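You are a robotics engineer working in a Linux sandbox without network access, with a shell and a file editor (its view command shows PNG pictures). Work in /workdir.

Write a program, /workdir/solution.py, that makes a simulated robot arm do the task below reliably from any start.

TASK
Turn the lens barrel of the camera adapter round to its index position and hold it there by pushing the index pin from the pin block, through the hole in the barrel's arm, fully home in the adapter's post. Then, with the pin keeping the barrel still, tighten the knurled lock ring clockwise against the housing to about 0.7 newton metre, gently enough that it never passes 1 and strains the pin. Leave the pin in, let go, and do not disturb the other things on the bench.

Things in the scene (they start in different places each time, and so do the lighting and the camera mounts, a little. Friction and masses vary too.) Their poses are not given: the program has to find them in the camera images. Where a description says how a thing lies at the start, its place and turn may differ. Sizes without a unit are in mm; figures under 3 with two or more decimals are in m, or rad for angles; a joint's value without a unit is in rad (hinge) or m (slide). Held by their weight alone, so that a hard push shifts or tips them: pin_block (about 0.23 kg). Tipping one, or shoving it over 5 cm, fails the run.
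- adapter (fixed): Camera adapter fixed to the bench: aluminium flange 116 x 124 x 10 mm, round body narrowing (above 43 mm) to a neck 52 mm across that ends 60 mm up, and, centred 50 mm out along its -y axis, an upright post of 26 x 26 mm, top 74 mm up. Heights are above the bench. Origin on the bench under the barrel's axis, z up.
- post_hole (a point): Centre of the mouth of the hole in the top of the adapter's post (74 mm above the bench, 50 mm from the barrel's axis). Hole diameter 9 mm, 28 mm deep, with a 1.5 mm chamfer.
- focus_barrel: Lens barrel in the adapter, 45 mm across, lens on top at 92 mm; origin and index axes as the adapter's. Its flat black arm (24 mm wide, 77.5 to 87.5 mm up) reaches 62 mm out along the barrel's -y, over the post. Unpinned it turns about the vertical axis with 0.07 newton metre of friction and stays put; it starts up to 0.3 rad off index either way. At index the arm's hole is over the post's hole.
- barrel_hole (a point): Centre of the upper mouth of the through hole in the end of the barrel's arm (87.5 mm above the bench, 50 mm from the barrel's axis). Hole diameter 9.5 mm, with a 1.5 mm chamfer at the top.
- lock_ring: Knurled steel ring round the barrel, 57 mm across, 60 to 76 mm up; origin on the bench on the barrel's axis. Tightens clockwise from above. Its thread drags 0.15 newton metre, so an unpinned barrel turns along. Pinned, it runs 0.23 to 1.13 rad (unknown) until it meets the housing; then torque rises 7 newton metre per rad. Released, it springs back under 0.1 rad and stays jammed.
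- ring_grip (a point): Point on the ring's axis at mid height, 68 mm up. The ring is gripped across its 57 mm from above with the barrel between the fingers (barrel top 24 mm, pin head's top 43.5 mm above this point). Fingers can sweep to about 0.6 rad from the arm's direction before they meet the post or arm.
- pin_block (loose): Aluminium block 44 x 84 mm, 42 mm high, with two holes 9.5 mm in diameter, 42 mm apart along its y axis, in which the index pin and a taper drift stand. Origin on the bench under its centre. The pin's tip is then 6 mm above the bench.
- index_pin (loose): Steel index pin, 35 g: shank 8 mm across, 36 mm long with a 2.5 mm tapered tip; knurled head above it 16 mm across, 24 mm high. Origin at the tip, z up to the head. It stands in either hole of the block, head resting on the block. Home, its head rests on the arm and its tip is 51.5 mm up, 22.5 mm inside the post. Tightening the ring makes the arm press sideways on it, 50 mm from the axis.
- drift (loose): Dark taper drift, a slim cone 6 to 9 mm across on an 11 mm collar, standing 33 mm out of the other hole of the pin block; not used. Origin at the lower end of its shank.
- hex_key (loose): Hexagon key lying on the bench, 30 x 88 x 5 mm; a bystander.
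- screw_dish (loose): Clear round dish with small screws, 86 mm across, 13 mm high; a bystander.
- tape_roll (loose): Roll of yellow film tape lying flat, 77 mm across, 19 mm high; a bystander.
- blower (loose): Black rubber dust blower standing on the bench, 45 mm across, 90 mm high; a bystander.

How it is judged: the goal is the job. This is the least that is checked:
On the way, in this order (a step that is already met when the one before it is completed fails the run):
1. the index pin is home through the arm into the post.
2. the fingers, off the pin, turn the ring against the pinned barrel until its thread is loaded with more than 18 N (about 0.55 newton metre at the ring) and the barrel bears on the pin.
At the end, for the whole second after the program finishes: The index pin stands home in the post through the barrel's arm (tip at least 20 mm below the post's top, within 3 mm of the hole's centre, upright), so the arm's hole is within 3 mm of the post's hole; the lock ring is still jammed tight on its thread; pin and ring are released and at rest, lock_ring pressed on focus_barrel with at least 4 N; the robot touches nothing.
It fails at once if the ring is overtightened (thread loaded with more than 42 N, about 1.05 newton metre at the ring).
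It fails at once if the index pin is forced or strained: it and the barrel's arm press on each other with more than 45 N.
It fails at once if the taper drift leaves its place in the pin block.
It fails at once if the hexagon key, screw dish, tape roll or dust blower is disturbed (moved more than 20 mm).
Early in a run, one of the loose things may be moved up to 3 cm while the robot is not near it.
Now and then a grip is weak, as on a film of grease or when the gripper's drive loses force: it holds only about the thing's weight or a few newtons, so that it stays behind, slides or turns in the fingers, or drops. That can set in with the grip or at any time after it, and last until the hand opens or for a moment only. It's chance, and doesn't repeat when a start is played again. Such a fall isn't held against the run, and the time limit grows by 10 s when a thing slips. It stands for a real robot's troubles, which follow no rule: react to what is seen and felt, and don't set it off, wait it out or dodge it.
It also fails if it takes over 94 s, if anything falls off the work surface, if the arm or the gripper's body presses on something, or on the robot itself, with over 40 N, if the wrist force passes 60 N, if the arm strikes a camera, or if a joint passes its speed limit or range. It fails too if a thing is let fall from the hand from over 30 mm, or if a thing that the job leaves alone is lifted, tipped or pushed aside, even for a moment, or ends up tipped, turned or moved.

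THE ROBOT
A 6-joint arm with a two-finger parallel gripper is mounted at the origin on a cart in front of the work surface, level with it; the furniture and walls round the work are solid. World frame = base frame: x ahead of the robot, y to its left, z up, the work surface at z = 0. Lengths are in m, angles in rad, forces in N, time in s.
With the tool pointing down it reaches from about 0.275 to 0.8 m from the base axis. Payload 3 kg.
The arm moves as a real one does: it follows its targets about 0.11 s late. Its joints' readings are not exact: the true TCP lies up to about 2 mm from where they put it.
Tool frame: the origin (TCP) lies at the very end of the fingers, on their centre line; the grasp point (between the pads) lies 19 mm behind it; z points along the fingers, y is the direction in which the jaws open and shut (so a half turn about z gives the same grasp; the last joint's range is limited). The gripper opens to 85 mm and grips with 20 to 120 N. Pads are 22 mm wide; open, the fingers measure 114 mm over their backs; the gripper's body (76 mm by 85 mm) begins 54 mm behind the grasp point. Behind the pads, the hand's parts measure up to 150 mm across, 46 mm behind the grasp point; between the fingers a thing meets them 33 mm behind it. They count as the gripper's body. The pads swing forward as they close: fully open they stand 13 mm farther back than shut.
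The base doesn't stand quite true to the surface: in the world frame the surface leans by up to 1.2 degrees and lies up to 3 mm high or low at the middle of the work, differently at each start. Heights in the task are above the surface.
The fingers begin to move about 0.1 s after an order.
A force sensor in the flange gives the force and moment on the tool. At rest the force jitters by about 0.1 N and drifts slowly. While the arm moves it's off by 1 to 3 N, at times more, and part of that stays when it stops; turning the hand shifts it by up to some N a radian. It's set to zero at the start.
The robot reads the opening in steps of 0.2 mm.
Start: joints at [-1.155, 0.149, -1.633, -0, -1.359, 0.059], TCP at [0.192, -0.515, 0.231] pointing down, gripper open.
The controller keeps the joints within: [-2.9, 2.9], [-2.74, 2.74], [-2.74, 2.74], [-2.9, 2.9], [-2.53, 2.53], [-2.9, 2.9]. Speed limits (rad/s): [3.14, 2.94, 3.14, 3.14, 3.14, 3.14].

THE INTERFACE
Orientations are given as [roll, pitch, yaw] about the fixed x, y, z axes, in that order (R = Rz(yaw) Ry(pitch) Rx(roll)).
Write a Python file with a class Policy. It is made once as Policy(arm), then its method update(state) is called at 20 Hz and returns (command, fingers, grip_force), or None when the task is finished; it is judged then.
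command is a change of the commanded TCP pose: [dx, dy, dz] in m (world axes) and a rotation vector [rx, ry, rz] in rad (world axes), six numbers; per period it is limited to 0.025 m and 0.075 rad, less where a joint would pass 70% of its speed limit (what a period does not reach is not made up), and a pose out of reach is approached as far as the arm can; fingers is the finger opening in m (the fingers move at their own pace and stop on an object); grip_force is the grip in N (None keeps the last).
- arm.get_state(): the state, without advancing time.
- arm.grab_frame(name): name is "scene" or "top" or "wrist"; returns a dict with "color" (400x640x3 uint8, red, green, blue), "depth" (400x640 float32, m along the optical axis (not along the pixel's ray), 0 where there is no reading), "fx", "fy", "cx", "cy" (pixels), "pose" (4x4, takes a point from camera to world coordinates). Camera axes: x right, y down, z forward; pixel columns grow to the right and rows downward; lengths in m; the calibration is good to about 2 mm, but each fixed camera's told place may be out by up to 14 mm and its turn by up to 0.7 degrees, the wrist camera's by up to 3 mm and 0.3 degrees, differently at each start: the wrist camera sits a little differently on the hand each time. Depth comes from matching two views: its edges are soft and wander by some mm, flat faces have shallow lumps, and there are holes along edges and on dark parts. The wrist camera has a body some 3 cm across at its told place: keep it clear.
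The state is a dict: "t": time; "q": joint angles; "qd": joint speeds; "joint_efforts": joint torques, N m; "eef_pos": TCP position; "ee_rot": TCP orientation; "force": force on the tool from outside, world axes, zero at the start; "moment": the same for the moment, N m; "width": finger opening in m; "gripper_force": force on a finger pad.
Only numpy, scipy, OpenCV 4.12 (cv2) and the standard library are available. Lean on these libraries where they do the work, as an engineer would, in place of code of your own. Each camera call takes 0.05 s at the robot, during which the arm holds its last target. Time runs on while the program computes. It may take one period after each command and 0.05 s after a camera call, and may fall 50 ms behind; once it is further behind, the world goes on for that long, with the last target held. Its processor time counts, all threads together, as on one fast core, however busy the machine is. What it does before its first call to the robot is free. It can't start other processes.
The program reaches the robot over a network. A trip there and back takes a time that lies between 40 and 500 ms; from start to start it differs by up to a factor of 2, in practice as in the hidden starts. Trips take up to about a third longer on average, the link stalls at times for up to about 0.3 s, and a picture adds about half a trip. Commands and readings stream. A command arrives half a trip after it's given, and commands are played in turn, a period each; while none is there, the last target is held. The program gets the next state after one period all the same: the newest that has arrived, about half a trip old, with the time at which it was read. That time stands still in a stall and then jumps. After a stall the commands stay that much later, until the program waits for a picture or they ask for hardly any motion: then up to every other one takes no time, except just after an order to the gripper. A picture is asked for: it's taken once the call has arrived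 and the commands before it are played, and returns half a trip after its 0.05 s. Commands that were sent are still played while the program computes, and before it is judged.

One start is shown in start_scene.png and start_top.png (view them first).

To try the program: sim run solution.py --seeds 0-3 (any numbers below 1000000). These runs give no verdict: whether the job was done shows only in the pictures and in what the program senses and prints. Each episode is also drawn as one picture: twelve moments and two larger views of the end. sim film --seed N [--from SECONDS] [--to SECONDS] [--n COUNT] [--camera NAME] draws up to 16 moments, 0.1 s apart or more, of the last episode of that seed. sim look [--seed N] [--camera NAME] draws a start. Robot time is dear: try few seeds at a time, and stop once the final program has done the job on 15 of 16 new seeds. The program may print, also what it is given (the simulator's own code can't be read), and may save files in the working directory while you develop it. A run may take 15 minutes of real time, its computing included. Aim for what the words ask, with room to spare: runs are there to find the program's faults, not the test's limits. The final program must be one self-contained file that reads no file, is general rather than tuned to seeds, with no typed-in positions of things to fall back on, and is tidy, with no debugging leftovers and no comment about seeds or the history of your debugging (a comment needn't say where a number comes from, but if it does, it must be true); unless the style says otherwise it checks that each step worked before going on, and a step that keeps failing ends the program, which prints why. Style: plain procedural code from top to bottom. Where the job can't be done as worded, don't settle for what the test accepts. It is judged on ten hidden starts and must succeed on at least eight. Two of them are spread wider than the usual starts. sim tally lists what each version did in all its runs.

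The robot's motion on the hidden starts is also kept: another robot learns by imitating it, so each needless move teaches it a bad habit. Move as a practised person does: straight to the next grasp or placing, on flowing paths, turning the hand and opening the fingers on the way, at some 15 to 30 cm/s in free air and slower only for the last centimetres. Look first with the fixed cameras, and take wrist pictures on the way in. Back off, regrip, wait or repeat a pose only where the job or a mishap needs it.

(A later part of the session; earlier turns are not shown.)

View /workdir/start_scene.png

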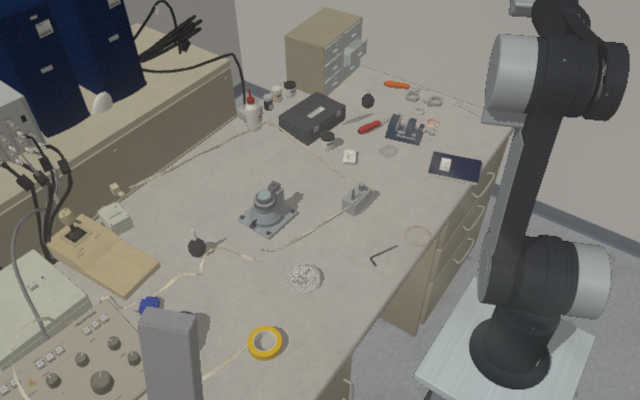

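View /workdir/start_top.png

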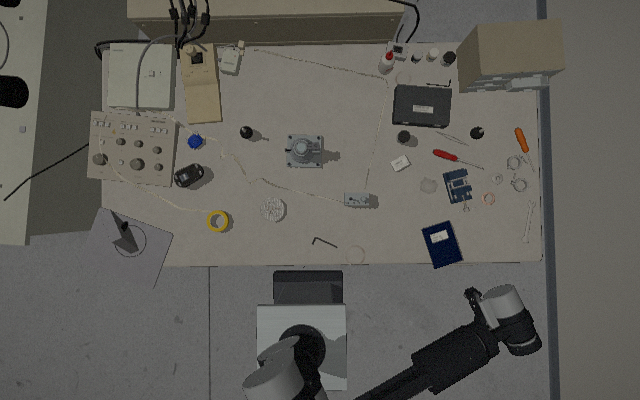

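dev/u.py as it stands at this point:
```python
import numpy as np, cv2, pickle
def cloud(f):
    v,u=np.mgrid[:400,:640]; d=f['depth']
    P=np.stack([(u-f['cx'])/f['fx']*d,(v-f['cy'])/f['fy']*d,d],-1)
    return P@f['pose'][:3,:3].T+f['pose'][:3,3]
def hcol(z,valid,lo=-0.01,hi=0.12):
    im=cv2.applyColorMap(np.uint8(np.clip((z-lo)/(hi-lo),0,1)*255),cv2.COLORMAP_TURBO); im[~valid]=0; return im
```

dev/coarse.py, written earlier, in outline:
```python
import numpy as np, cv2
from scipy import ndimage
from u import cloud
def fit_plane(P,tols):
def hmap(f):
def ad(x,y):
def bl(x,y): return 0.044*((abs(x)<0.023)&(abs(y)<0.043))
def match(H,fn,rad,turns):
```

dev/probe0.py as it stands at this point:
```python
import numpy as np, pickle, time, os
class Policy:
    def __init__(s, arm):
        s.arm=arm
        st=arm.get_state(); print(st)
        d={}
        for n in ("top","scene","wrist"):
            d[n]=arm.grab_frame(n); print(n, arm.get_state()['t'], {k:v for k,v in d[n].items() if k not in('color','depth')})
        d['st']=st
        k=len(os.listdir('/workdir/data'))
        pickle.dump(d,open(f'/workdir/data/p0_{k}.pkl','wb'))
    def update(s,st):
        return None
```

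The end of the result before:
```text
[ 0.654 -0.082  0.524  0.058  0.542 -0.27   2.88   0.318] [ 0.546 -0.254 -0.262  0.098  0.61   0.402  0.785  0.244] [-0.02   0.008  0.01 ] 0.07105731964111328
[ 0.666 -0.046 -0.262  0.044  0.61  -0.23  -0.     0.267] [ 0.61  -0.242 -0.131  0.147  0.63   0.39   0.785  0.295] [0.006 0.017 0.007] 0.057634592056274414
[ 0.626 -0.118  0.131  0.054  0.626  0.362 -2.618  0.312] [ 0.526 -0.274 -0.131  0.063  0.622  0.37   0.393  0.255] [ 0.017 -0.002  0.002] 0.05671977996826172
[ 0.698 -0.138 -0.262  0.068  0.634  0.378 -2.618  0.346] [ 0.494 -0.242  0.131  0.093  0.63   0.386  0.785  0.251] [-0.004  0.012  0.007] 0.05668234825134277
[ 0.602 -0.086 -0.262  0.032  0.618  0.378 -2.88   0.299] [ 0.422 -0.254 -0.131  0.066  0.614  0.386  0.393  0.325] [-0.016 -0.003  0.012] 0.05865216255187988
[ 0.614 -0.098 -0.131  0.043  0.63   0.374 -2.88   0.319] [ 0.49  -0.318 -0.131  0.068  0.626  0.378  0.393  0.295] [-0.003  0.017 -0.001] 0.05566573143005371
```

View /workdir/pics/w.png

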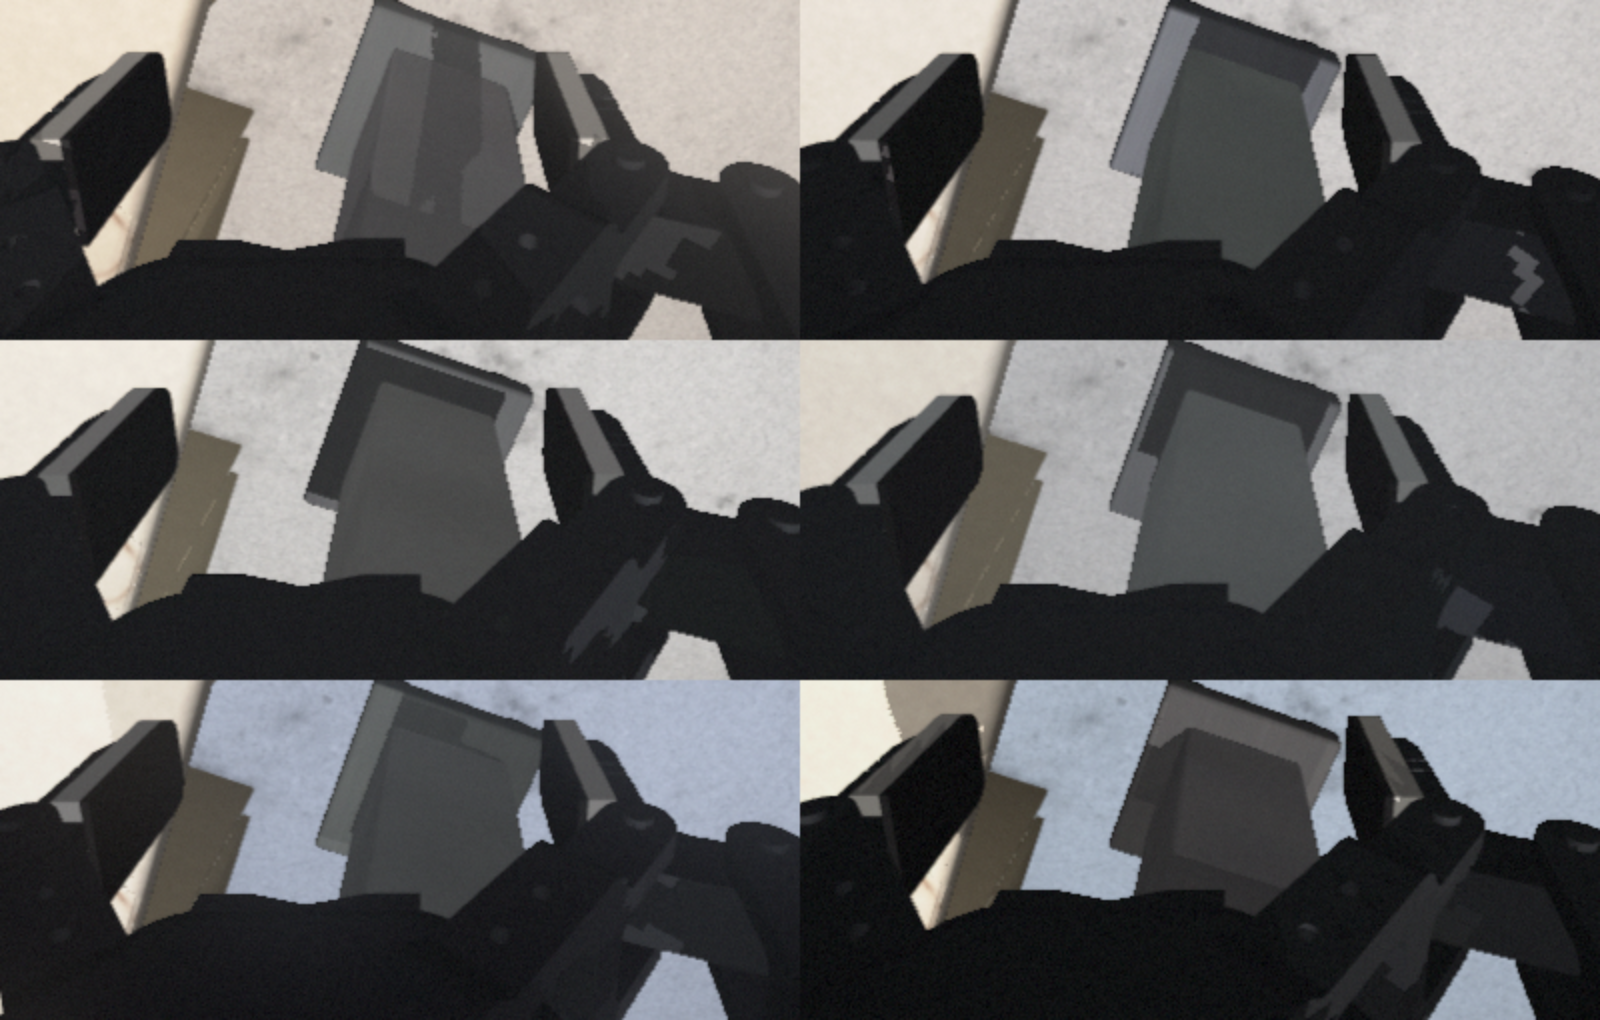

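```bash
cd /workdir/dev; (cat u.py; sed -e '/^from u/d' -e '/^if __name__/,$d' coarse.py; cat <<'E'
from scipy.spatial.transform import Rotation as Ro
import os
def down(yaw): return Ro.from_euler('xyz',[np.pi,0,yaw])
class Policy:
    def __init__(s,arm):
        s.arm=arm; s.st=arm.get_state(); s.p=s.st['eef_pos'].copy(); s.R=Ro.from_euler('xyz',s.st['ee_rot']); s.g=s.job(); s.log=[]; s.pics=[]; s.w=0.085
    def update(s,st):
        s.st=st; s.log.append((dict(st),s.p.copy(),s.R.as_rotvec()))
        return next(s.g,None)
    def move(s,p,yaw,v=0.25):
        d=np.array(p)-s.p; r=(down(yaw)*s.R.inv()).as_rotvec()
        n=int(max(np.linalg.norm(d)/v,np.linalg.norm(r)/0.7,0.4)*20)+1
        u=np.diff((1-np.cos(np.linspace(0,np.pi,n+1)))/2)
        for k in u:
            s.p=s.p+d*k; s.R=Ro.from_rotvec(r*k)*s.R
            yield np.r_[d*k,r*k],s.w,40
    def wait(s,n):
        for _ in range(n): yield np.zeros(6),s.w,40
    def pic(s,name):
        f=s.arm.grab_frame('wrist'); f['name']=name; f['st']=s.arm.get_state(); f['cmd']=(s.p.copy(),s.R.as_matrix()); s.pics.append(f)
    def job(s):
        top=s.arm.grab_frame('top')
        a,b,c=find(top); a=a[0]; b=b[0]
        yb=b[2]-np.pi/2; ya=a[2]-np.pi/2
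        s.w=0.04
        yield from s.move([b[0],b[1],0.16],yb); s.pic('b160m')
        yield from s.wait(8); s.pic('b160')
        yield from s.move([b[0],b[1],0.105],yb); s.pic('b105')
        yield from s.move([b[0],b[1],0.16],yb)
        h=a[:2]+0.05*np.array([np.cos(ya),np.sin(ya)])
        s.w=0.016
        yield from s.move([*h,0.19],ya); s.pic('a190')
        yield from s.move([*h,0.15],ya); s.pic('a150m')
        yield from s.wait(8); s.pic('a150')
        for dy in (0.9,1.8,2.7):
            yield from s.move([*h,0.15],ya+dy); yield from s.wait(6); s.pic('a150r')
        k=len([x for x in os.listdir('/workdir/data') if x.startswith('p1')])
        pickle.dump(dict(top=top,pics=s.pics,log=s.log,a=a,b=b),open(f'/workdir/data/p1_{k}.pkl','wb'))
E
) > probe1.py; cd ..; sim run dev/probe1.py --seeds 0-2; cd dev; cat > v1.py <<'E'
from u import *
for k in range(3):
    d=pickle.load(open(f'../data/p1_{k}.pkl','rb'))
    rows=[np.hstack([f['color'][...,::-1],hcol(cloud(f)[...,2],f['depth']>0)]) for f in [d['pics'][i] for i in (0,2,4)]]
    ex=np.vstack([d['pics'][i]['color'][...,::-1] for i in (3,6,7)])
    cv2.imwrite(f'../pics/p1_{k}.png',np.hstack([np.vstack(rows),ex]))
E
python3 v1.py
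```

View /workdir/pics/p1_0.png

View /workdir/pics/p1_1.png

```text
seed 0: ran (14.81 s, 0.05 s of it while the program computed)
  peaks (forces smoothed over 0.04 s; joint_speed as a share of its limit): {'wrist_N': 1.49, 'joint_speed': 0.34}
seed 1: ran (14.97 s, 0.05 s of it while the program computed)
  peaks (forces smoothed over 0.04 s; joint_speed as a share of its limit): {'wrist_N': 1.38, 'joint_speed': 0.38}
seed 2: ran (14.61 s)
  peaks (forces smoothed over 0.04 s; joint_speed as a share of its limit): {'wrist_N': 1.51, 'joint_speed': 0.33}
seed 0 drawn, picture: /workdir/pics/film_9_0.png
seed 1 drawn, picture: /workdir/pics/film_9_1.png
seed 2 drawn, picture: /workdir/pics/film_9_2.png
3 run
```

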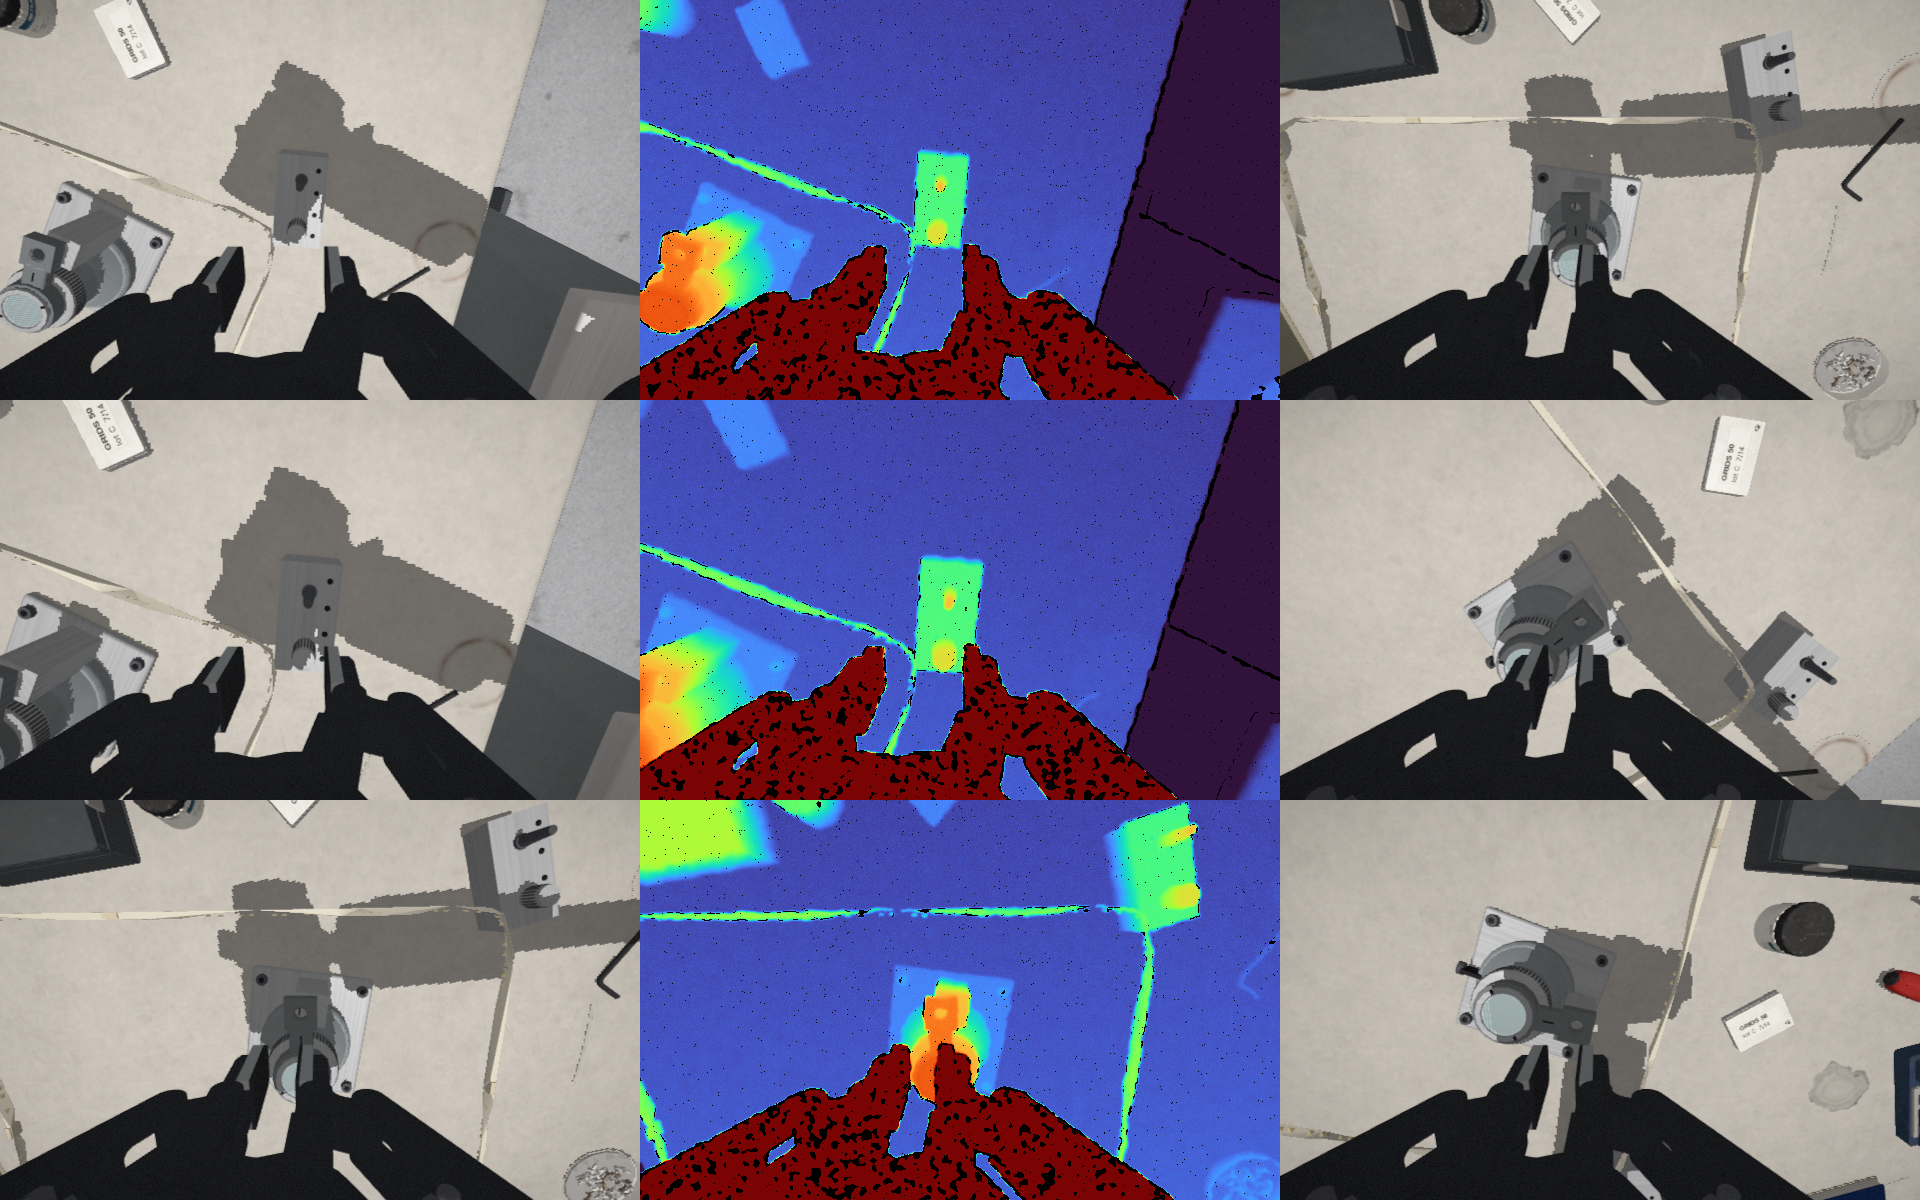

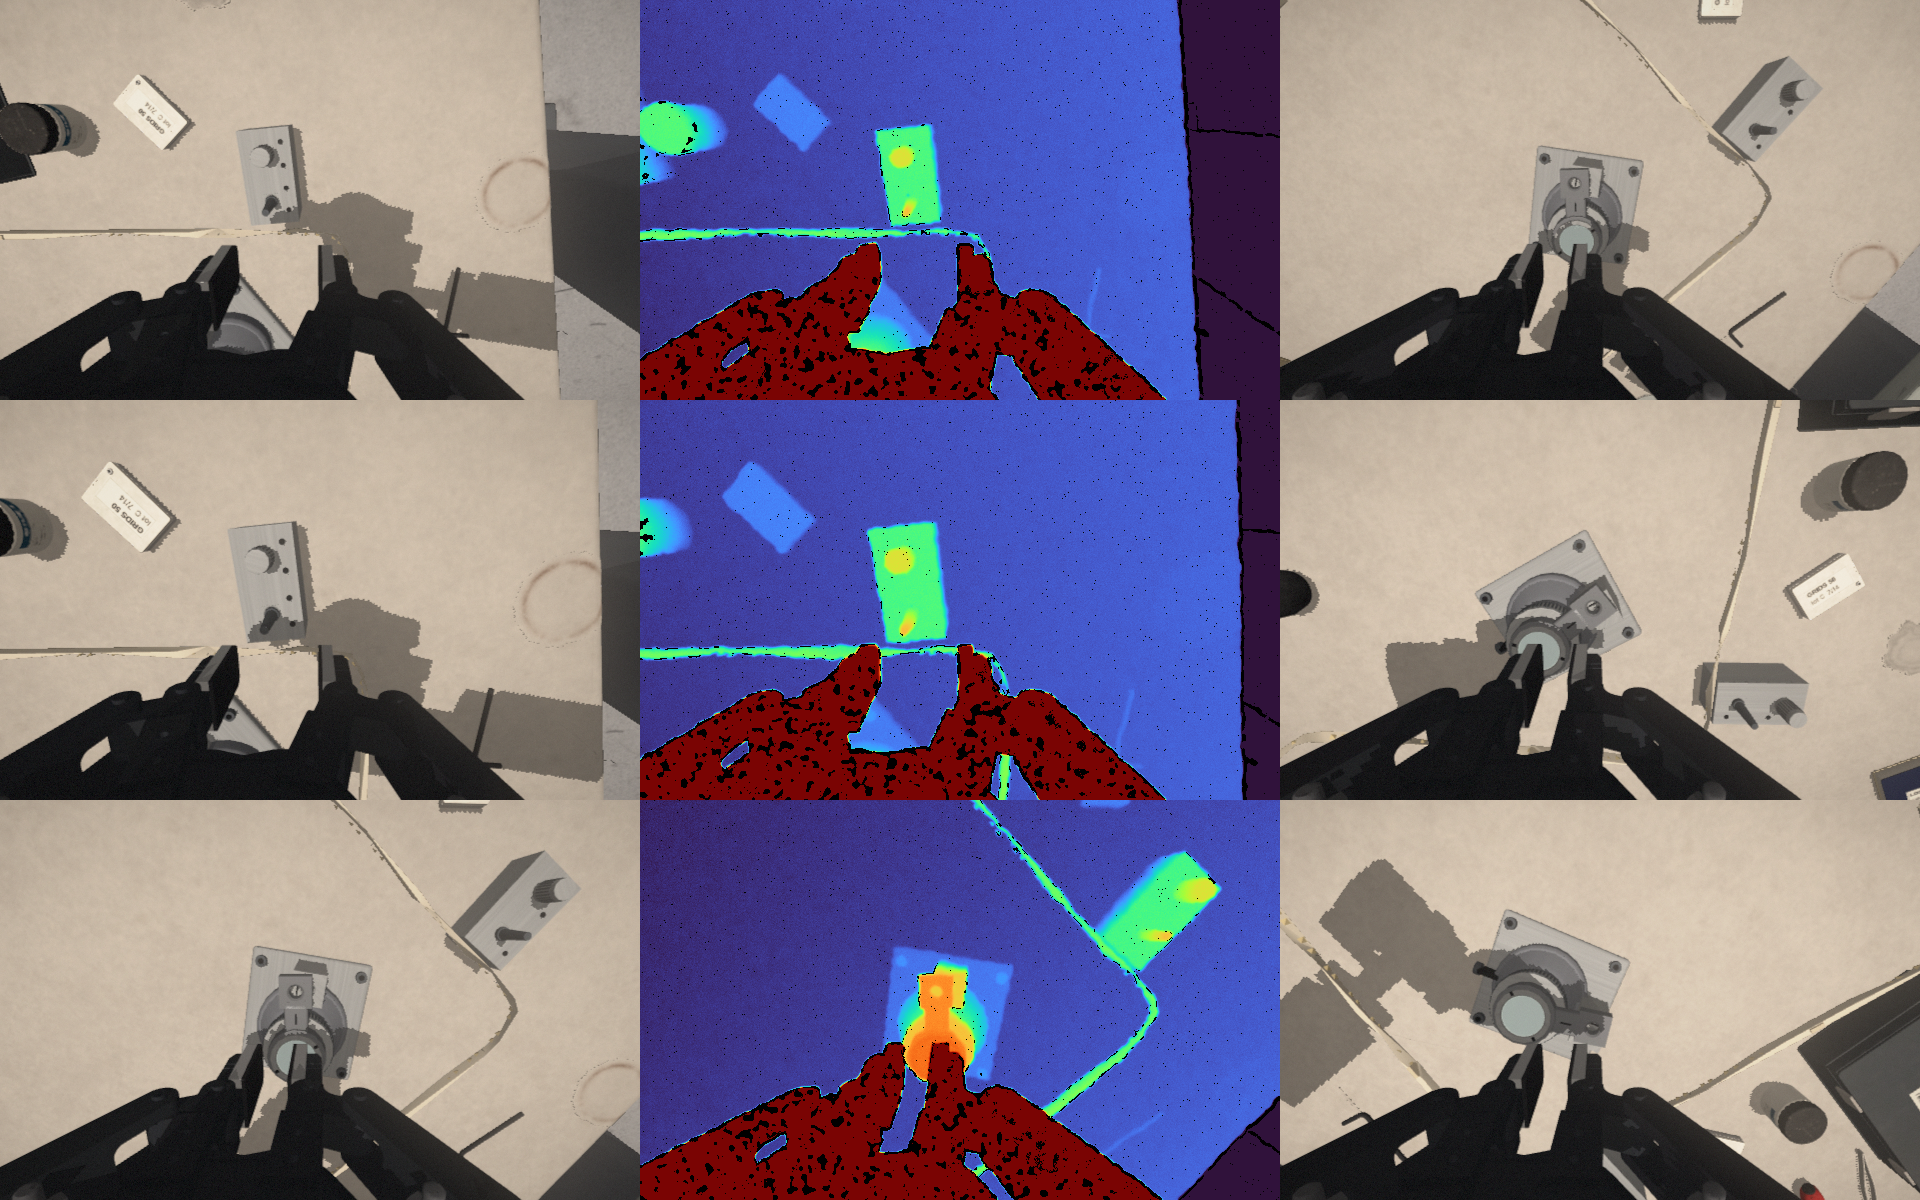

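```bash
cd /workdir/dev; cat > v2.py <<'E'
from u import *
from coarse import fit_plane
rows=[]
for k in range(3):
    d=pickle.load(open(f'../data/p1_{k}.pkl','rb'))
    r=[]
    for i,(x0,y0) in ((5,(240,140)),(8,(170,130))):
        f=d['pics'][i]; W=cloud(f); P=W[f['depth']>0]; c=fit_plane(P[abs(P[:,2])<0.02][::5],(0.01,0.005,0.002))
        h=W[...,2]-W[...,:2]@c[:2]-c[2]
        g=np.uint8(255*(f['color'][...,::-1]/255.)**0.7)
        r+=[cv2.resize(a[y0:y0+130,x0:x0+130],None,fx=4,fy=4,interpolation=cv2.INTER_CUBIC) for a in (g,hcol(h,f['depth']>0,0.06,0.1))]
    rows.append(np.hstack(r))
    for f in d['pics']:
        W=cloud(f); P=W[f['depth']>0]; c=fit_plane(P[abs(P[:,2])<0.02][::5],(0.01,0.005,0.002)); res=P[:,2]-P[:,:2]@c[:2]-c[2]
        Rc=f['cmd'][1]
        print(k,f['name'],np.round(c[:2],4),round(c@[0.6,-0.15,1],4),round(res[abs(res)<0.003].std(),5),'cam in cmd',np.round(1000*Rc.T@(f['pose'][:3,3]-f['cmd'][0]),2),np.round(1000*(f['st']['eef_pos']-f['cmd'][0]),2),f['st']['force'].round(2),f['st']['moment'].round(3),round(f['st']['width'],4))
print(Rc.T@f['pose'][:3,:3])
cv2.imwrite('../pics/z.png',np.vstack(rows))
E
python3 v2.py
```

View /workdir/pics/z.png

```text
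0 b160m [0.0031 0.0147] 0.0028 0.00079 cam in cmd [  72.61   23.42 -145.82] [-1.11  0.06  1.07] [ 0.35 -0.2  -0.79] [-0.012 -0.011  0.003] 0.04
0 b160 [0.003  0.0146] 0.0027 0.00079 cam in cmd [  70.69   17.82 -143.75] [0.22 0.19 0.49] [ 1.01 -0.59 -0.65] [-0.003 -0.033 -0.023] 0.04
0 b105 [0.0029 0.0148] 0.0029 0.00075 cam in cmd [  70.97   16.08 -152.33] [ 0.58 -0.13  0.69] [0.58 0.79 0.04] [ 0.026 -0.004  0.009] 0.04
0 a190 [0.0022 0.0132] 0.0017 0.00082 cam in cmd [  77.3    24.14 -146.62] [-0.36 -1.62  2.98] [ 2.74 -1.18 -0.31] [-0.039 -0.086 -0.005] 0.016
0 a150m [0.0022 0.0131] 0.0018 0.00078 cam in cmd [  70.61   17.26 -150.06] [-0.31 -0.3   0.26] [ 2.31 -1.07 -0.33] [-0.043 -0.067  0.011] 0.016
0 a150 [0.0022 0.0131] 0.0018 0.00077 cam in cmd [  70.58   17.5  -143.14] [-0.31 -0.28 -0.4 ] [ 2.98 -0.6  -0.42] [-0.038 -0.093  0.002] 0.016
0 a150r [0.0016 0.0164] 0.002 0.00075 cam in cmd [  70.68   17.61 -142.89] [-0.44 -0.25 -1.02] [-1.48  0.43 -0.05] [0.005 0.056 0.002] 0.016
0 a150r [-0.0013  0.018 ] 0.0023 0.00076 cam in cmd [  70.29   17.42 -143.57] [-0.11  0.15  0.29] [-5.98 -2.59 -1.08] [-0.087  0.208  0.044] 0.016
0 a150r [-0.0046  0.0165] 0.0025 0.00077 cam in cmd [  70.69   17.2  -143.56] [-0.03  0.59  0.21] [-5.94 -6.84 -0.2 ] [-0.238  0.211  0.087] 0.016
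1 b160m [-0.0163  0.0019] 0.0004 0.00077 cam in cmd [  75.05   22.83 -144.82] [-1.83 -0.1   0.7 ] [-2.26  0.13 -0.45] [ 0.     0.    -0.029] 0.04
1 b160 [-0.0164  0.0019] 0.0004 0.00078 cam in cmd [  70.33   17.55 -143.73] [ 0.1  -0.08  0.52] [-2.01  0.29 -0.67] [ 0.011  0.019 -0.031] 0.04
1 b105 [-0.0165  0.0019] 0.0003 0.00073 cam in cmd [  70.64   16.91 -151.52] [-0.29 -0.21 -0.21] [-1.78  0.55 -0.53] [ 0.002  0.007 -0.027] 0.04
1 a190 [-0.0174  0.0025] -0.0001 0.0008 cam in cmd [  70.65   23.48 -147.97] [ 0.28 -0.08  3.07] [0.97 0.43 0.28] [ 0.016 -0.02   0.008] 0.016
1 a150m [-0.0174  0.0025] -0.0001 0.00076 cam in cmd [  70.53   17.2  -150.13] [-0.33 -0.    0.34] [ 0.75  1.62 -0.56] [0.003 0.004 0.016] 0.016
1 a150 [-0.0174  0.0025] -0.0001 0.00075 cam in cmd [  70.31   17.48 -142.98] [-0.23 -0.02 -0.42] [0.49 1.48 0.21] [ 0.004 -0.005 -0.001] 0.016
1 a150r [-0.0179  0.0027] -0.0001 0.00076 cam in cmd [  70.57   17.1  -142.76] [ 0.21  0.45 -0.51] [1.58 4.12 0.22] [ 0.018 -0.005  0.079] 0.016
1 a150r [-0.0188  0.0023] -0.0001 0.00076 cam in cmd [  70.86   17.32 -144.1 ] [ 0.28 -0.39  0.68] [-0.04  6.1  -0.27] [0.028 0.001 0.074] 0.016
1 a150r [-0.0189  0.0017] -0.0001 0.00075 cam in cmd [  69.99   17.21 -144.02] [-0.37 -0.25  0.65] [-2.92  6.95  0.5 ] [0.039 0.024 0.071] 0.016
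2 b160m [-0.      0.0161] -0.0027 0.00077 cam in cmd [  73.3    21.58 -144.95] [-0.52 -0.09  0.58] [-0.1  -1.18 -0.02] [ 0.018 -0.004  0.018] 0.04
2 b160 [-0.0001  0.0161] -0.0027 0.00078 cam in cmd [  70.66   17.66 -143.73] [-0.1  -0.69  0.56] [ 0.41 -1.28 -0.2 ] [0.015 0.011 0.022] 0.04
2 b105 [-0.0001  0.016 ] -0.0025 0.00073 cam in cmd [  70.14   17.16 -151.54] [-0.39  0.34 -0.33] [-0.65 -0.42  0.66] [0.014 0.005 0.016] 0.04
2 a190 [-0.001   0.0162] -0.0029 0.00082 cam in cmd [  84.48   17.11 -143.69] [ 0.22 -1.91  4.26] [-0.17 -1.25  0.13] [ 0.05  -0.012  0.029] 0.016
2 a150m [-0.0009  0.0163] -0.0028 0.00078 cam in cmd [  70.56   17.13 -150.2 ] [-0.23 -0.17  0.27] [-1.72 -1.28 -0.09] [ 0.002 -0.012  0.021] 0.016
2 a150 [-0.0009  0.0163] -0.0028 0.00077 cam in cmd [  70.43   17.55 -143.09] [-0.3  -0.16 -0.39] [-1.17 -0.63  0.3 ] [0.01  0.002 0.015] 0.016
2 a150r [0.0006 0.0142] -0.0027 0.00075 cam in cmd [  70.57   17.45 -142.94] [-0.4  -0.15 -0.93] [ 0.88 -0.2  -0.46] [ 0.001 -0.001  0.002] 0.016
2 a150r [0.0033 0.014 ] -0.0028 0.00076 cam in cmd [  70.22   17.33 -143.5 ] [-0.19  0.29  0.23] [ 0.    0.56 -0.13] [0.005 0.002 0.004] 0.016
2 a150r [0.0048 0.016 ] -0.003 0.00078 cam in cmd [  70.75   17.03 -143.49] [-0.17  0.75  0.16] [-1.48  1.13 -0.14] [-0.016 -0.007 -0.012] 0.016
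[[ 5.68918721e-04 -9.61457546e-01 -2.74952837e-01]
 [ 9.99999800e-01  6.22926602e-04 -1.09105530e-04]
 [ 2.76175771e-04 -2.74952720e-01  9.61457709e-01]]
```

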